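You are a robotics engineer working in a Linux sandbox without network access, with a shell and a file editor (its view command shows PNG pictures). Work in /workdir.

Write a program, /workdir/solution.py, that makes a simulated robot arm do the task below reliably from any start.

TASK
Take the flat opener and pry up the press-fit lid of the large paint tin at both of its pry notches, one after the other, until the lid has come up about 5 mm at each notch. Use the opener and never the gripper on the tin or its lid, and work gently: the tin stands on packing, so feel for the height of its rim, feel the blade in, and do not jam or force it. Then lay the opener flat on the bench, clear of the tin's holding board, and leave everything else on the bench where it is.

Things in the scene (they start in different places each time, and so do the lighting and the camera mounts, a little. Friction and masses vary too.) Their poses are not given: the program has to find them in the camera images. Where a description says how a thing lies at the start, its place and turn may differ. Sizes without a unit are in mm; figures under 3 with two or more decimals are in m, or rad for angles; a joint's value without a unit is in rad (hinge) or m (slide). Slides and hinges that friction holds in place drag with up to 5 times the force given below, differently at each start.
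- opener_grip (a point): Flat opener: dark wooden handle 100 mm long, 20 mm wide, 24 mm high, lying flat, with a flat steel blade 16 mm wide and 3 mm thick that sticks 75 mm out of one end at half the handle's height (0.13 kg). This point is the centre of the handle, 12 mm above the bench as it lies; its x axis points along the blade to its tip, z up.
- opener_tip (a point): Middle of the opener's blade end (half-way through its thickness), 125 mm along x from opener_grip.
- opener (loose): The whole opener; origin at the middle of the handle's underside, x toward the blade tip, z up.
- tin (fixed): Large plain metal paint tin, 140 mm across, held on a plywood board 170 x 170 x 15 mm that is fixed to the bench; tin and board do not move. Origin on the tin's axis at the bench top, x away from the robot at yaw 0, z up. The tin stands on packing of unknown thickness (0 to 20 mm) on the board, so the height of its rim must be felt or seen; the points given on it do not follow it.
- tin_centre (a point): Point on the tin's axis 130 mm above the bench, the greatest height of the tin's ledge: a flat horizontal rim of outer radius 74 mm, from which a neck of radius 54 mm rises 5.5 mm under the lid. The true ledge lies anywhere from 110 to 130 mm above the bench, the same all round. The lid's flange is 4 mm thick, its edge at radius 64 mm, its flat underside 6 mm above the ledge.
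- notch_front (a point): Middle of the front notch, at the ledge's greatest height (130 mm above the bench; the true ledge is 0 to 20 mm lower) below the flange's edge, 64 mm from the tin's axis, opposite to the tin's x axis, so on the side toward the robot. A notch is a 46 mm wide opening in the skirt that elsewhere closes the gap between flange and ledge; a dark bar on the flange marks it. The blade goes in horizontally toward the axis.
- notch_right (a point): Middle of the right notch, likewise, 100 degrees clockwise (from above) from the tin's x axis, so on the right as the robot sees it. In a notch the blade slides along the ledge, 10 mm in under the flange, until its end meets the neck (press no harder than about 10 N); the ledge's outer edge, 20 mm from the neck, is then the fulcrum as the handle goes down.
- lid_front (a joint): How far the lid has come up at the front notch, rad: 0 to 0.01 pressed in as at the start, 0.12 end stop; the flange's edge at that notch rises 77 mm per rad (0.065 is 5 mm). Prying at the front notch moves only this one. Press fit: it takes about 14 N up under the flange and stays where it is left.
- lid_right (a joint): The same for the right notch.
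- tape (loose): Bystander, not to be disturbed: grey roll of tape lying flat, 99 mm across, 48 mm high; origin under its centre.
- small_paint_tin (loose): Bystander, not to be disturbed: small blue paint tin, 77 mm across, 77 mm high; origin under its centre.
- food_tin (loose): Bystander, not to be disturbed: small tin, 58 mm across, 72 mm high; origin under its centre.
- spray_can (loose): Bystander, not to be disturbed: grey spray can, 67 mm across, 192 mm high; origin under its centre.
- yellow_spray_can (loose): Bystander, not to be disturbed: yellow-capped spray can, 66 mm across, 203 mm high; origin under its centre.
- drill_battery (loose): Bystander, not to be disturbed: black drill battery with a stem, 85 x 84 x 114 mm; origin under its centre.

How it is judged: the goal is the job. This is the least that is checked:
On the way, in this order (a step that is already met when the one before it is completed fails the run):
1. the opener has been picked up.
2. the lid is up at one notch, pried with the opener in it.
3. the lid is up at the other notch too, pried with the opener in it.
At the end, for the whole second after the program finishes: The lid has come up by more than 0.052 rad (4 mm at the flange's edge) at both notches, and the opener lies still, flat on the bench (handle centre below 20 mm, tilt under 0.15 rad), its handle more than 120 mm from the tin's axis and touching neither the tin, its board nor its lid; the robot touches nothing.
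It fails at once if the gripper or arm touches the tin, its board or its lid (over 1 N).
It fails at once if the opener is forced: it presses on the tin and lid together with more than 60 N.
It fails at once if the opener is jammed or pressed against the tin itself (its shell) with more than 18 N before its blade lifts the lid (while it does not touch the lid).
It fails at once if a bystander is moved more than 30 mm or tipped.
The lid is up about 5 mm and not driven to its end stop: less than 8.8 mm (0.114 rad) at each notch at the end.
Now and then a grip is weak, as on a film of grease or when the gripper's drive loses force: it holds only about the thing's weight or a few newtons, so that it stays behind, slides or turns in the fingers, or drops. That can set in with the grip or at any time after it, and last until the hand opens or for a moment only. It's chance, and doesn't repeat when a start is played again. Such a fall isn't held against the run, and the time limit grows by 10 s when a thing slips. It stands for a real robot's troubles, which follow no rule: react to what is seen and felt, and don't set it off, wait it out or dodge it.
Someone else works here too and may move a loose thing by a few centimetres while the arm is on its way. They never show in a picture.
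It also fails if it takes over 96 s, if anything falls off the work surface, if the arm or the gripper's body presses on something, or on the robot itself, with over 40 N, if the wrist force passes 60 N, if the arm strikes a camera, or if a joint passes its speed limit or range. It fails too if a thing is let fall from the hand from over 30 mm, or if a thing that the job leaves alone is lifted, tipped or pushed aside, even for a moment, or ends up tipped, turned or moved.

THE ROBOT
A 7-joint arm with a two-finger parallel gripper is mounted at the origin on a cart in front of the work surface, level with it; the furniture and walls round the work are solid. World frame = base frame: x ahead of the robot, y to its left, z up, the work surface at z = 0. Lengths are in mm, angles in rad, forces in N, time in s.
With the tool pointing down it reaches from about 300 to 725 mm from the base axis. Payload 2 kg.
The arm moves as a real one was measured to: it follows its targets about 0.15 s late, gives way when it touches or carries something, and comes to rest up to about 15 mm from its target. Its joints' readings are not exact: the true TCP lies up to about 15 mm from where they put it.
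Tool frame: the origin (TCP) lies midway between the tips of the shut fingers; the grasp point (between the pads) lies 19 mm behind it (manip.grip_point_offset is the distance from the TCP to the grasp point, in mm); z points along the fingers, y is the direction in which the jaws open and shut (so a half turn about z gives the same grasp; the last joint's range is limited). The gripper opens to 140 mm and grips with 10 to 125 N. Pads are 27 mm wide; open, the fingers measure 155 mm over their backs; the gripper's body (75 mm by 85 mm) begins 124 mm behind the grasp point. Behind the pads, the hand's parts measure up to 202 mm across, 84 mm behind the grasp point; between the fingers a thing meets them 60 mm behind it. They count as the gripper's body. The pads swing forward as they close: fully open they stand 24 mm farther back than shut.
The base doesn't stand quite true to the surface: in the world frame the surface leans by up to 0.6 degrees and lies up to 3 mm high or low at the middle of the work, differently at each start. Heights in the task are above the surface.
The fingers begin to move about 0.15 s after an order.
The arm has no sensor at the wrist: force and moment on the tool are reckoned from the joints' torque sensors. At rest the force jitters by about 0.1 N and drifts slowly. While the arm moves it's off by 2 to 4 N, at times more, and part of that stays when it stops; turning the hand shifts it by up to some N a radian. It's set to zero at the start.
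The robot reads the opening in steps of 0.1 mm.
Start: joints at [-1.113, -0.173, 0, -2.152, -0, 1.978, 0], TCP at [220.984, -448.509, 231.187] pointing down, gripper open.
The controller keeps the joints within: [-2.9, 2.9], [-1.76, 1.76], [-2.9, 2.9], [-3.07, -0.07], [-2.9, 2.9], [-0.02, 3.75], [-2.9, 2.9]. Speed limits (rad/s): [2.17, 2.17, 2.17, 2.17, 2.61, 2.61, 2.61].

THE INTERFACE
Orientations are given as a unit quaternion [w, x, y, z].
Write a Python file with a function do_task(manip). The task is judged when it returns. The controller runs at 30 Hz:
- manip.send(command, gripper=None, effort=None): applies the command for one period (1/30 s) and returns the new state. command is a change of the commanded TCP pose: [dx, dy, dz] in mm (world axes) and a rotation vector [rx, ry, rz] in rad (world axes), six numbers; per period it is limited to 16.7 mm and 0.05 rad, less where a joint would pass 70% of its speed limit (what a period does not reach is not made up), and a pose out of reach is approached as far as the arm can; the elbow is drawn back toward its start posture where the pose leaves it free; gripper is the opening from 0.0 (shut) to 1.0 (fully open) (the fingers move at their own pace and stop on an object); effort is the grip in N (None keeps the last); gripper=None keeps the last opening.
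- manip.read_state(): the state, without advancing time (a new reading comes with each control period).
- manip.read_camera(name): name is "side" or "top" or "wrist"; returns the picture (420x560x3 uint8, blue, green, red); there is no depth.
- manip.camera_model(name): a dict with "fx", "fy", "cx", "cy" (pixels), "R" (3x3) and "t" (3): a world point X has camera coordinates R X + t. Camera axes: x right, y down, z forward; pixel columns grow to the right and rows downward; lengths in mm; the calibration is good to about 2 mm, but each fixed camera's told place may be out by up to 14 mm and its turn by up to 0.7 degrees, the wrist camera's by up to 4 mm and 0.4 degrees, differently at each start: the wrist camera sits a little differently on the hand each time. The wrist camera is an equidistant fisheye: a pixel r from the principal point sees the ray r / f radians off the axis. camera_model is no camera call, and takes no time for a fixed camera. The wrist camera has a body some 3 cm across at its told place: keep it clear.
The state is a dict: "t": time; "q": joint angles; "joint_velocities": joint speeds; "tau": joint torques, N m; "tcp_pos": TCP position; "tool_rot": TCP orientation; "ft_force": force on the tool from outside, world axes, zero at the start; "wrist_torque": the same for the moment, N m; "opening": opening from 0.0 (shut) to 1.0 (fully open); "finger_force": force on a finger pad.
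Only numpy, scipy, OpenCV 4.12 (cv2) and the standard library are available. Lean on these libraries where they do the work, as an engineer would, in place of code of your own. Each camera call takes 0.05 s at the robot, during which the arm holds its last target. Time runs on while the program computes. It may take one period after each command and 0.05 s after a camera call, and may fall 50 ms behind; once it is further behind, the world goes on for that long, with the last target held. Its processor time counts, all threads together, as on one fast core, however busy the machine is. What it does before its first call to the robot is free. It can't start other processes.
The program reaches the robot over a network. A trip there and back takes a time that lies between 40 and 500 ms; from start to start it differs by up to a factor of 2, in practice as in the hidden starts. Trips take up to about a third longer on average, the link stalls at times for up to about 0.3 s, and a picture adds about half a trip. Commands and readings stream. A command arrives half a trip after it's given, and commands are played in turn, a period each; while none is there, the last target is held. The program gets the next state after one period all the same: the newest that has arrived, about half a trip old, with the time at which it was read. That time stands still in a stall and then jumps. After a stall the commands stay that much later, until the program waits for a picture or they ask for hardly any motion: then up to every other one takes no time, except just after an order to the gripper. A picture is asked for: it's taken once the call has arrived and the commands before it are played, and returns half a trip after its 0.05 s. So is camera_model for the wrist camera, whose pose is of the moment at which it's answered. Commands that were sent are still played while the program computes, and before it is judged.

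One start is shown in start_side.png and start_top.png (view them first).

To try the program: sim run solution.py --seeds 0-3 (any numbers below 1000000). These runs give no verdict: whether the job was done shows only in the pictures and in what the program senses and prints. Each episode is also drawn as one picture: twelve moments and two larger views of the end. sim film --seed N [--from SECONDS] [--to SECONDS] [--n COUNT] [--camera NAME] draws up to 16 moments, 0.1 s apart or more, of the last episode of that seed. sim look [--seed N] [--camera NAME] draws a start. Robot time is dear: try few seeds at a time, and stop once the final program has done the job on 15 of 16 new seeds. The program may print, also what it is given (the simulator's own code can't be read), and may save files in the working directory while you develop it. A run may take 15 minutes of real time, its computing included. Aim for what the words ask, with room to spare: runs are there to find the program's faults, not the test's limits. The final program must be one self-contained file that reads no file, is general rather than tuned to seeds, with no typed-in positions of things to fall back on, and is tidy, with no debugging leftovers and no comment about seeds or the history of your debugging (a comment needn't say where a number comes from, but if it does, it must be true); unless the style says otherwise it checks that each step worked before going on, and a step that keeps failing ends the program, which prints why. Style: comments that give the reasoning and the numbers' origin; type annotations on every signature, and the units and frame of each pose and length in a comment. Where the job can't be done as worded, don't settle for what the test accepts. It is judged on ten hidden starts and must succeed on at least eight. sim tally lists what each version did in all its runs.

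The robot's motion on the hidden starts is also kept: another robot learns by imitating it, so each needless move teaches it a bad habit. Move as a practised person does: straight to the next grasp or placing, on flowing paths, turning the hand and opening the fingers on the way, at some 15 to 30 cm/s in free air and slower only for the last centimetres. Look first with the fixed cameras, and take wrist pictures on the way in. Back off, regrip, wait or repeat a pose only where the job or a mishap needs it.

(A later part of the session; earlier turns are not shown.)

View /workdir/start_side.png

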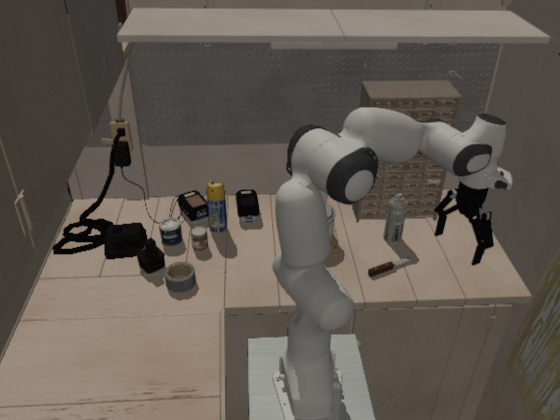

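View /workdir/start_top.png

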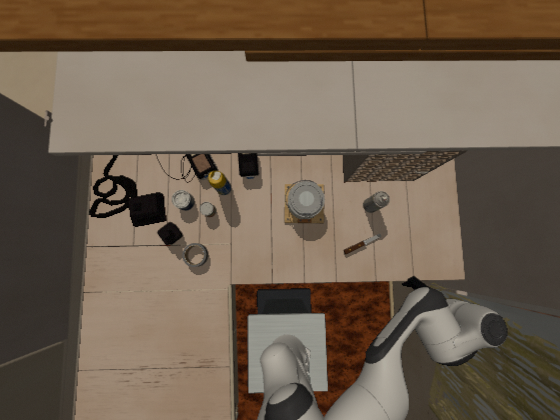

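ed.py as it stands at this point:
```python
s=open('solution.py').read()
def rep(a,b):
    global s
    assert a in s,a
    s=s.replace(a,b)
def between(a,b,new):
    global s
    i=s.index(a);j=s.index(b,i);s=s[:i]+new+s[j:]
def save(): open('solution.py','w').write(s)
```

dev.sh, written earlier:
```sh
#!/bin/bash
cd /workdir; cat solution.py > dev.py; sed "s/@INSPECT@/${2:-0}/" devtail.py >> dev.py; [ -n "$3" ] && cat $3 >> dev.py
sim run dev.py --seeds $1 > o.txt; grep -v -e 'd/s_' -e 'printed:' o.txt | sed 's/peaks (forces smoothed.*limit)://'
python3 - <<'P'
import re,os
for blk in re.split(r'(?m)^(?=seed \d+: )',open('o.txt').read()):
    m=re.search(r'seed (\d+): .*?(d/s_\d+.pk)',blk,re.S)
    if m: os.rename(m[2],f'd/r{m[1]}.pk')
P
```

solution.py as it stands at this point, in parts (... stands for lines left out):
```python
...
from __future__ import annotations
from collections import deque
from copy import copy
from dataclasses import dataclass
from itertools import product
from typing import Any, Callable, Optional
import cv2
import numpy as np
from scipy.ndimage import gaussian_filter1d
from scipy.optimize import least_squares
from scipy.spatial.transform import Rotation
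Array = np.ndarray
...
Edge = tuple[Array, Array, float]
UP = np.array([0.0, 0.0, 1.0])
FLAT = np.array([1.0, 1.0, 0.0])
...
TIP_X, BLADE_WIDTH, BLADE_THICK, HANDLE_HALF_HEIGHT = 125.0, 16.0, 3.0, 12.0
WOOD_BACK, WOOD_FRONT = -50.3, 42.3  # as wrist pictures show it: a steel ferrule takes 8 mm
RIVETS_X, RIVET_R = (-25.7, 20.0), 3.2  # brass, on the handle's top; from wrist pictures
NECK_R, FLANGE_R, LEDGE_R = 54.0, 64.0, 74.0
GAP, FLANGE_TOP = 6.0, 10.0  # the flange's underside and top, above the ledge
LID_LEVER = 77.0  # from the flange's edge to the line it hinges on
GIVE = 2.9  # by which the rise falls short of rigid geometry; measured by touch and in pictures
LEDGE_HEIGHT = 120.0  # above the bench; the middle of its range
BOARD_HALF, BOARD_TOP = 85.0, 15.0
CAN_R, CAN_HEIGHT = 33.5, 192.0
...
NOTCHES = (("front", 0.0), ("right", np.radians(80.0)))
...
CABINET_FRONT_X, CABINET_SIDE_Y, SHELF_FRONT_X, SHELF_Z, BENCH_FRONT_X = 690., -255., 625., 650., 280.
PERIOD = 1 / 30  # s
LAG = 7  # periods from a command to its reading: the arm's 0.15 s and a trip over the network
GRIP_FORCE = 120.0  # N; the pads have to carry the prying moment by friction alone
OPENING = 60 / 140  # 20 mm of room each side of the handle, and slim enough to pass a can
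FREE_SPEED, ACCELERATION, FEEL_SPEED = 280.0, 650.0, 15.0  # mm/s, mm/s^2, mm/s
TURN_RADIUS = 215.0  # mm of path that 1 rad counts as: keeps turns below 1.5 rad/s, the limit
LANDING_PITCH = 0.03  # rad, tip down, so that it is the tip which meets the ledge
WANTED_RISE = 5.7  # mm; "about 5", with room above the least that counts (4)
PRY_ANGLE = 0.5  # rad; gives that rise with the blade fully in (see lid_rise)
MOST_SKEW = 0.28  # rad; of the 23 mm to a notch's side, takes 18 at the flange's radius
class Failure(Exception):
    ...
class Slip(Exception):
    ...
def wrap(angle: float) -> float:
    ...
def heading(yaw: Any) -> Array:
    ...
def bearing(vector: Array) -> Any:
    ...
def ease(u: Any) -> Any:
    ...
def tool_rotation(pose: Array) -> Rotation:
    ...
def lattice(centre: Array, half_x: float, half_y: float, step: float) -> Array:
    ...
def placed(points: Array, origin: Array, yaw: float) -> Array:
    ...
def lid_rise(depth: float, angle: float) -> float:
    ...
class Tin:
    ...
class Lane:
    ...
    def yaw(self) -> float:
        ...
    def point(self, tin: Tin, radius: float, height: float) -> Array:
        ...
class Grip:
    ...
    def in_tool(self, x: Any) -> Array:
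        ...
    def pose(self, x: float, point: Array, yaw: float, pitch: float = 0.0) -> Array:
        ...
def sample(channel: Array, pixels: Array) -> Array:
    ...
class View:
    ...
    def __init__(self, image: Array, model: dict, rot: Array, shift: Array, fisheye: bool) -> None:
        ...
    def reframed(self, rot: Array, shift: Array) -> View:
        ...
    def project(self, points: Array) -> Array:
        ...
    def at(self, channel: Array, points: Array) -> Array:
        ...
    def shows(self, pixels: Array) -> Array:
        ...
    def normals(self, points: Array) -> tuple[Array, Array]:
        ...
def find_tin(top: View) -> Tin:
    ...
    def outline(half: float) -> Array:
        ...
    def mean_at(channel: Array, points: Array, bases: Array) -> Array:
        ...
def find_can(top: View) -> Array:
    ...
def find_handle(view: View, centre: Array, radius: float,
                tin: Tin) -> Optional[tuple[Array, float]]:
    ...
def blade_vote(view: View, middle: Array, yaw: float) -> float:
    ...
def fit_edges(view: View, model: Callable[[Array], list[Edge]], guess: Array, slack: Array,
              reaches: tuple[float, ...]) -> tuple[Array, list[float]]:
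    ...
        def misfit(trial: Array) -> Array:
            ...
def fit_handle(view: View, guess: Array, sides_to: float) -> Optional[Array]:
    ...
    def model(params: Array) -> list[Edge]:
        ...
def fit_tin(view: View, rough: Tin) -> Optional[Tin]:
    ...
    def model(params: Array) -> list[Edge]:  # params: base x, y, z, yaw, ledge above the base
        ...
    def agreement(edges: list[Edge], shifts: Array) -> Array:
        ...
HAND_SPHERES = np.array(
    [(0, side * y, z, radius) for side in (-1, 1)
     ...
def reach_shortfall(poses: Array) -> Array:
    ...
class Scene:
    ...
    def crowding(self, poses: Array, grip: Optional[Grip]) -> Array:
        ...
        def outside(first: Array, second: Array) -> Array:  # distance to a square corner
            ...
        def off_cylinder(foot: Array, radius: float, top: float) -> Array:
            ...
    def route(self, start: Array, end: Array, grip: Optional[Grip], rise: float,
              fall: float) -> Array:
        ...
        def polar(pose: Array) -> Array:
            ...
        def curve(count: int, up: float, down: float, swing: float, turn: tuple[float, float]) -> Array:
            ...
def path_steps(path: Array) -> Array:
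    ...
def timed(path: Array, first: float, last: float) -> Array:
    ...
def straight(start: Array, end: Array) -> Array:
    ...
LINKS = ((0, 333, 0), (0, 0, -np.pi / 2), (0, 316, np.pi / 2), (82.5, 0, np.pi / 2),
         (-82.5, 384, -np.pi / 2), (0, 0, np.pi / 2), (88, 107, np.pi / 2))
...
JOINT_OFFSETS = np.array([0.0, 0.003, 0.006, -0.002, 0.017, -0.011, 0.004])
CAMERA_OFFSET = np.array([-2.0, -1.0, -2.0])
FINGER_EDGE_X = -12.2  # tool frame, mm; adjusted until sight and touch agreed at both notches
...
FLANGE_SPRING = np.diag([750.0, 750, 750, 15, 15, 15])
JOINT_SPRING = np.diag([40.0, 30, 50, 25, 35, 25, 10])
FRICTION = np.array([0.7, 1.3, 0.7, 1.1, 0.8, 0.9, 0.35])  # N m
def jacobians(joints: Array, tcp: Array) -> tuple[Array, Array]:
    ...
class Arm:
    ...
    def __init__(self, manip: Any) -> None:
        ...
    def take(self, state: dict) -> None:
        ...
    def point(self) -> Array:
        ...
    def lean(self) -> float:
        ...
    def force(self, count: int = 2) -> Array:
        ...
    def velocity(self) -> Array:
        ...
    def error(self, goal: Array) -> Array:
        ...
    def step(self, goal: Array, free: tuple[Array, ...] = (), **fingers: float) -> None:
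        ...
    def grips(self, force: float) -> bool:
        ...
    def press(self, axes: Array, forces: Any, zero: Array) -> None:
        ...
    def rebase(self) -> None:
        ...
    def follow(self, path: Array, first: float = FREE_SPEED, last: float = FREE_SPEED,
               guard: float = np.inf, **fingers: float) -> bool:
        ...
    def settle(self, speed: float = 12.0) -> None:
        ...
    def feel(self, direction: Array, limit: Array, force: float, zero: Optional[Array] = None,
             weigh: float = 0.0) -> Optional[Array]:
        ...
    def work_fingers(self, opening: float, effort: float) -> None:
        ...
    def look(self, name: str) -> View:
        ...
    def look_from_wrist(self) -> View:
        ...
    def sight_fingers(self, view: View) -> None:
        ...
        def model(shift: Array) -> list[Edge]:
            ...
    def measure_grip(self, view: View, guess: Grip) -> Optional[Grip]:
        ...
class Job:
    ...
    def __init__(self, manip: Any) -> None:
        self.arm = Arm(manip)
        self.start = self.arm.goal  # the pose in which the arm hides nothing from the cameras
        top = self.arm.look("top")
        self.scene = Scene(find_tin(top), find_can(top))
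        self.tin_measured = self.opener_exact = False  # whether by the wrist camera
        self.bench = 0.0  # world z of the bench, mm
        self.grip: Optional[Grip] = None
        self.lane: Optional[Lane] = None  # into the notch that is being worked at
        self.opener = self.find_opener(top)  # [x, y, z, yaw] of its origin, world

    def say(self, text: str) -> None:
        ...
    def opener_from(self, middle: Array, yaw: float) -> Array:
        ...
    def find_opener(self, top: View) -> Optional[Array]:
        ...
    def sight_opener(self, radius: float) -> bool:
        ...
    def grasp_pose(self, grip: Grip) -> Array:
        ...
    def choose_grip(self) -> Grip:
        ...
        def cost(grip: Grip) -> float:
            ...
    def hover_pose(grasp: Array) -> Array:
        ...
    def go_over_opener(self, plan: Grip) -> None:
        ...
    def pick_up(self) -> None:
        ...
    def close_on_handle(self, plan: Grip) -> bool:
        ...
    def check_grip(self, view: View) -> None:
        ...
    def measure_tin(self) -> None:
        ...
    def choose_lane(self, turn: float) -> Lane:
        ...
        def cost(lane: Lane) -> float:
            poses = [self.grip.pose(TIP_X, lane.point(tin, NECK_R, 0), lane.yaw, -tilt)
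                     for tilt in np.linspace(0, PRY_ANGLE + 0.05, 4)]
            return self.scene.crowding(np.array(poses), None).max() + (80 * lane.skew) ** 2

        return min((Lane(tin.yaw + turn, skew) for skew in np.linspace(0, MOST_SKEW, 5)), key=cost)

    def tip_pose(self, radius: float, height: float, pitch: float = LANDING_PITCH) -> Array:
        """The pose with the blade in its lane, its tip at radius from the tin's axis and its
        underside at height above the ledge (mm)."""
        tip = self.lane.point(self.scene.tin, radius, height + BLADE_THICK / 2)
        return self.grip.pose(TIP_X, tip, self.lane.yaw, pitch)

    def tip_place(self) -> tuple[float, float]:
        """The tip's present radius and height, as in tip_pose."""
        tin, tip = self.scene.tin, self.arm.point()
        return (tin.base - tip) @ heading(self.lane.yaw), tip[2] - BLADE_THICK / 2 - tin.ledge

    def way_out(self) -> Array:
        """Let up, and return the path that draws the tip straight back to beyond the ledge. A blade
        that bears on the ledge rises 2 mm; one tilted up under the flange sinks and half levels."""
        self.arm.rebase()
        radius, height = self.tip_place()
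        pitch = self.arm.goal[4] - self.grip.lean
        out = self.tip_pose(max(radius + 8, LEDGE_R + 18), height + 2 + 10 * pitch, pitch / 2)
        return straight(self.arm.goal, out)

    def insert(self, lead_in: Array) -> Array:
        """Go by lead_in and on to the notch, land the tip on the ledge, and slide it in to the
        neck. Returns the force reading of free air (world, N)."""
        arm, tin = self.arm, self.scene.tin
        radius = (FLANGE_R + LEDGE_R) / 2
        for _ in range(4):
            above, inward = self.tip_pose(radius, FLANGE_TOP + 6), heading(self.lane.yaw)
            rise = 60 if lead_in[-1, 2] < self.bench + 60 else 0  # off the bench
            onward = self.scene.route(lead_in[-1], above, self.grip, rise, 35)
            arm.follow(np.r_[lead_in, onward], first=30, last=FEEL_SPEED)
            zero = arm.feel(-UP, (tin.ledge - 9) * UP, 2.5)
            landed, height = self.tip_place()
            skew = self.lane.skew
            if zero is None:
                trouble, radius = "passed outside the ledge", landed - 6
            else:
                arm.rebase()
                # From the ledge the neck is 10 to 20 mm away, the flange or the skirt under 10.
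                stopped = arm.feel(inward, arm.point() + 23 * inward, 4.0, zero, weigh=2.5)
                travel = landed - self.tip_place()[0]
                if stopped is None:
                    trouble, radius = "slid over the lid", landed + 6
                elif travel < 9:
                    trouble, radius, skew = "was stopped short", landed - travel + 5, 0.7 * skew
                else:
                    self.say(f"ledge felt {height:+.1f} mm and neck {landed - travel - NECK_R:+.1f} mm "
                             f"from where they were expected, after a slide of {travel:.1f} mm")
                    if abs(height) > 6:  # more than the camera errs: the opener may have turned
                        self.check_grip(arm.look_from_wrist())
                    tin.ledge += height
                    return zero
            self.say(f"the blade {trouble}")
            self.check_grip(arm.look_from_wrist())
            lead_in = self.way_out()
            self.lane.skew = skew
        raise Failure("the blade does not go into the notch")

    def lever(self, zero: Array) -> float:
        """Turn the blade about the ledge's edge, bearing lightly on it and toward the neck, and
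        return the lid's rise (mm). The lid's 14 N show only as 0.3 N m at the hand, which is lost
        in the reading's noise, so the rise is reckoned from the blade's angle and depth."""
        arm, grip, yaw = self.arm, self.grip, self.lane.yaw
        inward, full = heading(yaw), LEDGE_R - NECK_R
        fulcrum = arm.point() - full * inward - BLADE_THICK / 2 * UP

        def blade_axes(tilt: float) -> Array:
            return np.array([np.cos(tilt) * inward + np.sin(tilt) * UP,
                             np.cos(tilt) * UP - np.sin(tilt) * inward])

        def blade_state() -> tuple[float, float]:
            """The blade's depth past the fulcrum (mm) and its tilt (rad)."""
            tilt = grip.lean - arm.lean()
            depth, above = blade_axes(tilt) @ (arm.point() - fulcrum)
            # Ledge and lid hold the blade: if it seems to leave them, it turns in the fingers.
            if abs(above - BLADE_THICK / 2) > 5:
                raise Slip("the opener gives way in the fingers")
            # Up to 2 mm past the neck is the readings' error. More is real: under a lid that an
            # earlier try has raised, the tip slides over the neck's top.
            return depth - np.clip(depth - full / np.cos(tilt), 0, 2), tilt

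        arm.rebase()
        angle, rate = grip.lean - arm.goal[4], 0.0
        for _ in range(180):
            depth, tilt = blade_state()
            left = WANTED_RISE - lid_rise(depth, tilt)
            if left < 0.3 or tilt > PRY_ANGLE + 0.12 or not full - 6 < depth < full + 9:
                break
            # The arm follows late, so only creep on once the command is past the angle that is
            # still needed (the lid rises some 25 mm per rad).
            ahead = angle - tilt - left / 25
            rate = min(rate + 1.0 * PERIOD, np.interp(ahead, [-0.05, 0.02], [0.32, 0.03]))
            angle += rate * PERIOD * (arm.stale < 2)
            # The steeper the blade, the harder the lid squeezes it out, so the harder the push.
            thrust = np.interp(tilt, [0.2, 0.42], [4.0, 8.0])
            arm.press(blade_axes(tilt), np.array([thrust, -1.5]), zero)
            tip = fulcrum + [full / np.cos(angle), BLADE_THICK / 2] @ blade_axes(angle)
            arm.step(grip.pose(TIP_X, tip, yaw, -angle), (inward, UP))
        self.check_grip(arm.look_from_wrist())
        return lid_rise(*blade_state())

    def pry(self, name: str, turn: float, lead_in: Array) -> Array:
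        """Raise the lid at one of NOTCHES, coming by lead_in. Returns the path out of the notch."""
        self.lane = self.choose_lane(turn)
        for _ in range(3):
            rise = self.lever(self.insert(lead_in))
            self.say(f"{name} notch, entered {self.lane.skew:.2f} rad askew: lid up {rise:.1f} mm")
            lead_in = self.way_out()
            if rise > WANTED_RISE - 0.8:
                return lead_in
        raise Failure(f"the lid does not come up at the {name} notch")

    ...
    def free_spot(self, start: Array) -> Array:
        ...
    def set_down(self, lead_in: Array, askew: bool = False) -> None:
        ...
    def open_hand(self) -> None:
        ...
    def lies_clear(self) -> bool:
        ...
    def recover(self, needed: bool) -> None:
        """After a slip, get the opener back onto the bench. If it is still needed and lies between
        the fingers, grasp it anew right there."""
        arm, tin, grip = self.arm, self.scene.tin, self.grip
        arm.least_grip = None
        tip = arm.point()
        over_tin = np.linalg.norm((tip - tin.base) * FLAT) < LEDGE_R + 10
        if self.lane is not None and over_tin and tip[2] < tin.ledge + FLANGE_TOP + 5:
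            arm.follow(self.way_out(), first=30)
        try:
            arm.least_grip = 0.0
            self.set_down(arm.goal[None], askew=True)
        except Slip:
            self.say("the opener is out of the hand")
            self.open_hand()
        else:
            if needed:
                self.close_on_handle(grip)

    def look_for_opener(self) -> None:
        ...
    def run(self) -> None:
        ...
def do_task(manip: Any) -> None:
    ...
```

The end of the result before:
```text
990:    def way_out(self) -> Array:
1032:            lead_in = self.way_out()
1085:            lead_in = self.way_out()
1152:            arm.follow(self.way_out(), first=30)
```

```bash
cd /workdir && python3 - <<'P'
from ed import *
between('    def tip_pose(self','    def insert(self','''    def tip_place(self) -> tuple[float, float]:
        """How far the tip is short of the tin's axis, and its underside above the ledge, mm."""
        tin, tip = self.scene.tin, self.arm.point()
        return (tin.base - tip) @ heading(self.arm.goal[3]), tip[2] - BLADE_THICK / 2 - tin.ledge

    def way_out(self) -> Array:
        """Let up, and return the path that draws the tip straight back to beyond the ledge. A blade
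        that bears on the ledge rises 2 mm; one tilted up under the flange sinks and half levels."""
        arm = self.arm
        arm.rebase()
        yaw, pitch = arm.goal[3], arm.goal[4] - self.grip.lean
        back = max(8, LEDGE_R + 18 - self.tip_place()[0])
        tip = arm.point() - back * heading(yaw) + (2 + 10 * pitch) * UP
        return straight(arm.goal, self.grip.pose(TIP_X, tip, yaw, pitch / 2))

''')
rep("def insert(self, lead_in: Array)","def insert(self, lane: Lane, lead_in: Array)")
rep('''            above, inward = self.tip_pose(radius, FLANGE_TOP + 6), heading(self.lane.yaw)
''','''            tip, inward = lane.point(tin, radius, FLANGE_TOP + 6 + BLADE_THICK / 2), heading(lane.yaw)
            above = self.grip.pose(TIP_X, tip, lane.yaw, LANDING_PITCH)
''')
rep('''            skew = self.lane.skew
''','')
rep('''                    trouble, radius, skew = "was stopped short", landed - travel + 5, 0.7 * skew
''','''                    trouble, radius = "was stopped short", landed - travel + 5
                    lane.skew *= 0.7  # in case it was the notch's side
''')
rep('''            self.lane.skew = skew
''','')
rep("def lever(self, zero: Array)","def lever(self, yaw: float, zero: Array)")
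rep('''        arm, grip, yaw = self.arm, self.grip, self.lane.yaw
        inward, full = heading(yaw), LEDGE_R - NECK_R
''','''        arm, grip, inward = self.arm, self.grip, heading(yaw)
        full = LEDGE_R - NECK_R
''')
rep('''        self.lane = self.choose_lane(turn)
''','''        lane = self.choose_lane(turn)
''')
rep('''            rise = self.lever(self.insert(lead_in))
''','''            zero = self.insert(lane, lead_in)
            rise = self.lever(lane.yaw, zero)
''')
rep("{self.lane.skew:.2f}","{lane.skew:.2f}")
rep("self.lane is not None and over_tin","over_tin")
rep('''        self.lane: Optional[Lane] = None  # into the notch that is being worked at
''','')
save()
P
grep -n "self.lane\|tip_pose" solution.py; ./dev.sh 16,43,35,0,115 1 | grep -v -e drawn; python3 gt.py 16,43,35,0,115; python3 c3.py | grep gap; python3 v6.py 16,43,35,0,115
```

View /workdir/m.png

```text
seed 16: ran (35.07 s, 0.52 s of it while the program computed)
   {'wrist_N': 10.03, 'joint_speed': 0.46}; upsets: ['opener was moved 20 mm at 1.1 s']
            grip [-0.51 -0.47  1.37]
      5.3 s  opener grasped, hand leaning 0.36 rad
      6.4 s  slip: the fingers hold 5.4 mm with 0 N
      6.4 s  the opener is out of the hand
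            grip [2.97 0.1  2.49]
      9.2 s  opener grasped, hand leaning 0.14 rad
     11.0 s  tin at (667, -83), yaw 0.12, ledge seen at 116.4
            grip [-0.06 -0.07  0.45]
     15.4 s  ledge felt +0.5 mm and neck +0.3 mm from where they were expected, after a slide of 13.2 mm
            grip [-0.1  -0.04  0.09]
     17.9 s  front notch, entered 0.00 rad askew: lid up 5.6 mm
     23.5 s  ledge felt +1.0 mm and neck +0.5 mm from where they were expected, after a slide of 15.0 mm
            grip [-0.02  0.03  0.09]
     26.1 s  right notch, entered 0.28 rad askew: lid up 5.6 mm
     30.6 s  the opener lies on the bench: done
seed 43: ran (31.93 s, 0.27 s of it while the program computed)
   {'wrist_N': 10.0, 'joint_speed': 0.5}
            grip [3.39 0.21 0.46]
      4.9 s  opener grasped, hand leaning 0.13 rad
      7.9 s  tin at (654, -113), yaw 0.02, ledge seen at 123.2
            grip [-0.23  0.02  0.35]
     12.5 s  ledge felt +0.2 mm and neck -1.0 mm from where they were expected, after a slide of 14.7 mm
            grip [-0.29  0.06  0.46]
     15.0 s  front notch, entered 0.00 rad askew: lid up 5.7 mm
     20.3 s  ledge felt +1.2 mm and neck -1.6 mm from where they were expected, after a slide of 16.0 mm
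            grip [-0.28  0.1   0.25]
     23.6 s  right notch, entered 0.28 rad askew: lid up 5.7 mm
     27.7 s  the opener lies on the bench: done
seed 35: ran (31.76 s, 0.33 s of it while the program computed)
   {'wrist_N': 10.53, 'joint_speed': 0.48}; upsets: ['opener was moved 22 mm at 1.5 s']
            grip [ 3.63  0.79 -0.86]
      5.9 s  opener grasped, hand leaning 0.08 rad
      8.5 s  tin at (635, -54), yaw 0.15, ledge seen at 124.9
            grip [-0.01 -0.16 -0.09]
     13.3 s  ledge felt -0.6 mm and neck -0.3 mm from where they were expected, after a slide of 14.2 mm
            grip [-0.07 -0.12  0.1 ]
     15.6 s  front notch, entered 0.00 rad askew: lid up 5.7 mm
     21.3 s  ledge felt +0.2 mm and neck -0.7 mm from where they were expected, after a slide of 15.9 mm
            grip [-0.09 -0.08  0.12]
     23.6 s  right notch, entered 0.21 rad askew: lid up 5.7 mm
     27.6 s  the opener lies on the bench: done
seed 0: ran (28.79 s, 0.26 s of it while the program computed)
   {'wrist_N': 9.19, 'joint_speed': 0.44}
            grip [-1.53  1.15  1.8 ]
      4.2 s  opener grasped, hand leaning 0.13 rad
      5.7 s  tin at (663, -85), yaw -0.07, ledge seen at 123.5
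            grip [ 0.09 -0.05 -0.52]
     10.1 s  ledge felt +0.9 mm and neck -1.2 mm from where they were expected, after a slide of 15.7 mm
            grip [-0.11  0.02  0.26]
     12.5 s  front notch, entered 0.00 rad askew: lid up 5.7 mm
     17.7 s  ledge felt +0.3 mm and neck -0.2 mm from where they were expected, after a slide of 15.1 mm
            grip [-0.07  0.05  0.23]
     20.1 s  right notch, entered 0.21 rad askew: lid up 5.6 mm
     24.4 s  the opener lies on the bench: done
seed 115: ran (30.92 s, 0.37 s of it while the program computed)
   {'wrist_N': 9.31, 'joint_speed': 0.46}
            grip [ 7.27 -0.43 -2.18]
      5.1 s  opener grasped, hand leaning 0.22 rad
      7.3 s  tin at (599, -56), yaw -0.29, ledge seen at 109.6
            grip [-0.09  0.08 -0.71]
     11.8 s  ledge felt -0.2 mm and neck -0.4 mm from where they were expected, after a slide of 13.6 mm
            grip [-0.2   0.11 -0.68]
     14.1 s  front notch, entered 0.00 rad askew: lid up 5.8 mm
     20.1 s  ledge felt +0.5 mm and neck +0.5 mm from where they were expected, after a slide of 14.7 mm
            grip [-0.18  0.18 -0.66]
     22.4 s  right notch, entered 0.00 rad askew: lid up 5.8 mm
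     26.7 s  the opener lies on the bench: done
5 run
16  measure_tin [0.17 0.71 0.19] [0.88 1.   0.9  1.  ] do_task [5.72 6.12 3.25] [0.88 1.   0.88 1.  ] lidN,maxF [[118.0, 11.0], [125.0, 9.7]]
43  measure_tin [-0.33  0.75  0.23] [0.72 1.   0.68 1.  ] do_task [5.05 4.78 2.81] [0.7  1.   0.68 1.  ] lidN,maxF [[157.0, 10.6], [137.0, 10.0]]
35  measure_tin [0.49 0.45 0.4 ] [0.85 1.   0.93 1.  ] do_task [5.62 4.46 2.88] [0.75 1.   0.88 0.97] lidN,maxF [[121.0, 10.2], [107.0, 11.0]]
0  measure_tin [0.4  0.15 0.28] [0.88 1.   0.85 1.  ] do_task [5.64 4.6  2.84] [0.82 1.   0.82 1.  ] lidN,maxF [[107.0, 10.6], [107.0, 9.0]]
115  measure_tin [1.06 0.36 0.53] [0.9  0.95 0.78 1.  ] do_task [6.03 5.27 3.32] [0.88 1.   0.82 1.  ] lidN,maxF [[97.0, 9.2], [113.0, 10.1]]
d/r0.pk cabinet gap 14.0 19.0583 lever
d/r110.pk cabinet gap 20.0 5.05 follow
d/r16.pk cabinet gap -8.0 24.775 lever
d/r35.pk cabinet gap -10.0 3.2917 settle
d/r43.pk cabinet gap 6.0 21.1417 lever
d/r47.pk cabinet gap 3.0 5.4 follow
D 0.257766113428247
```

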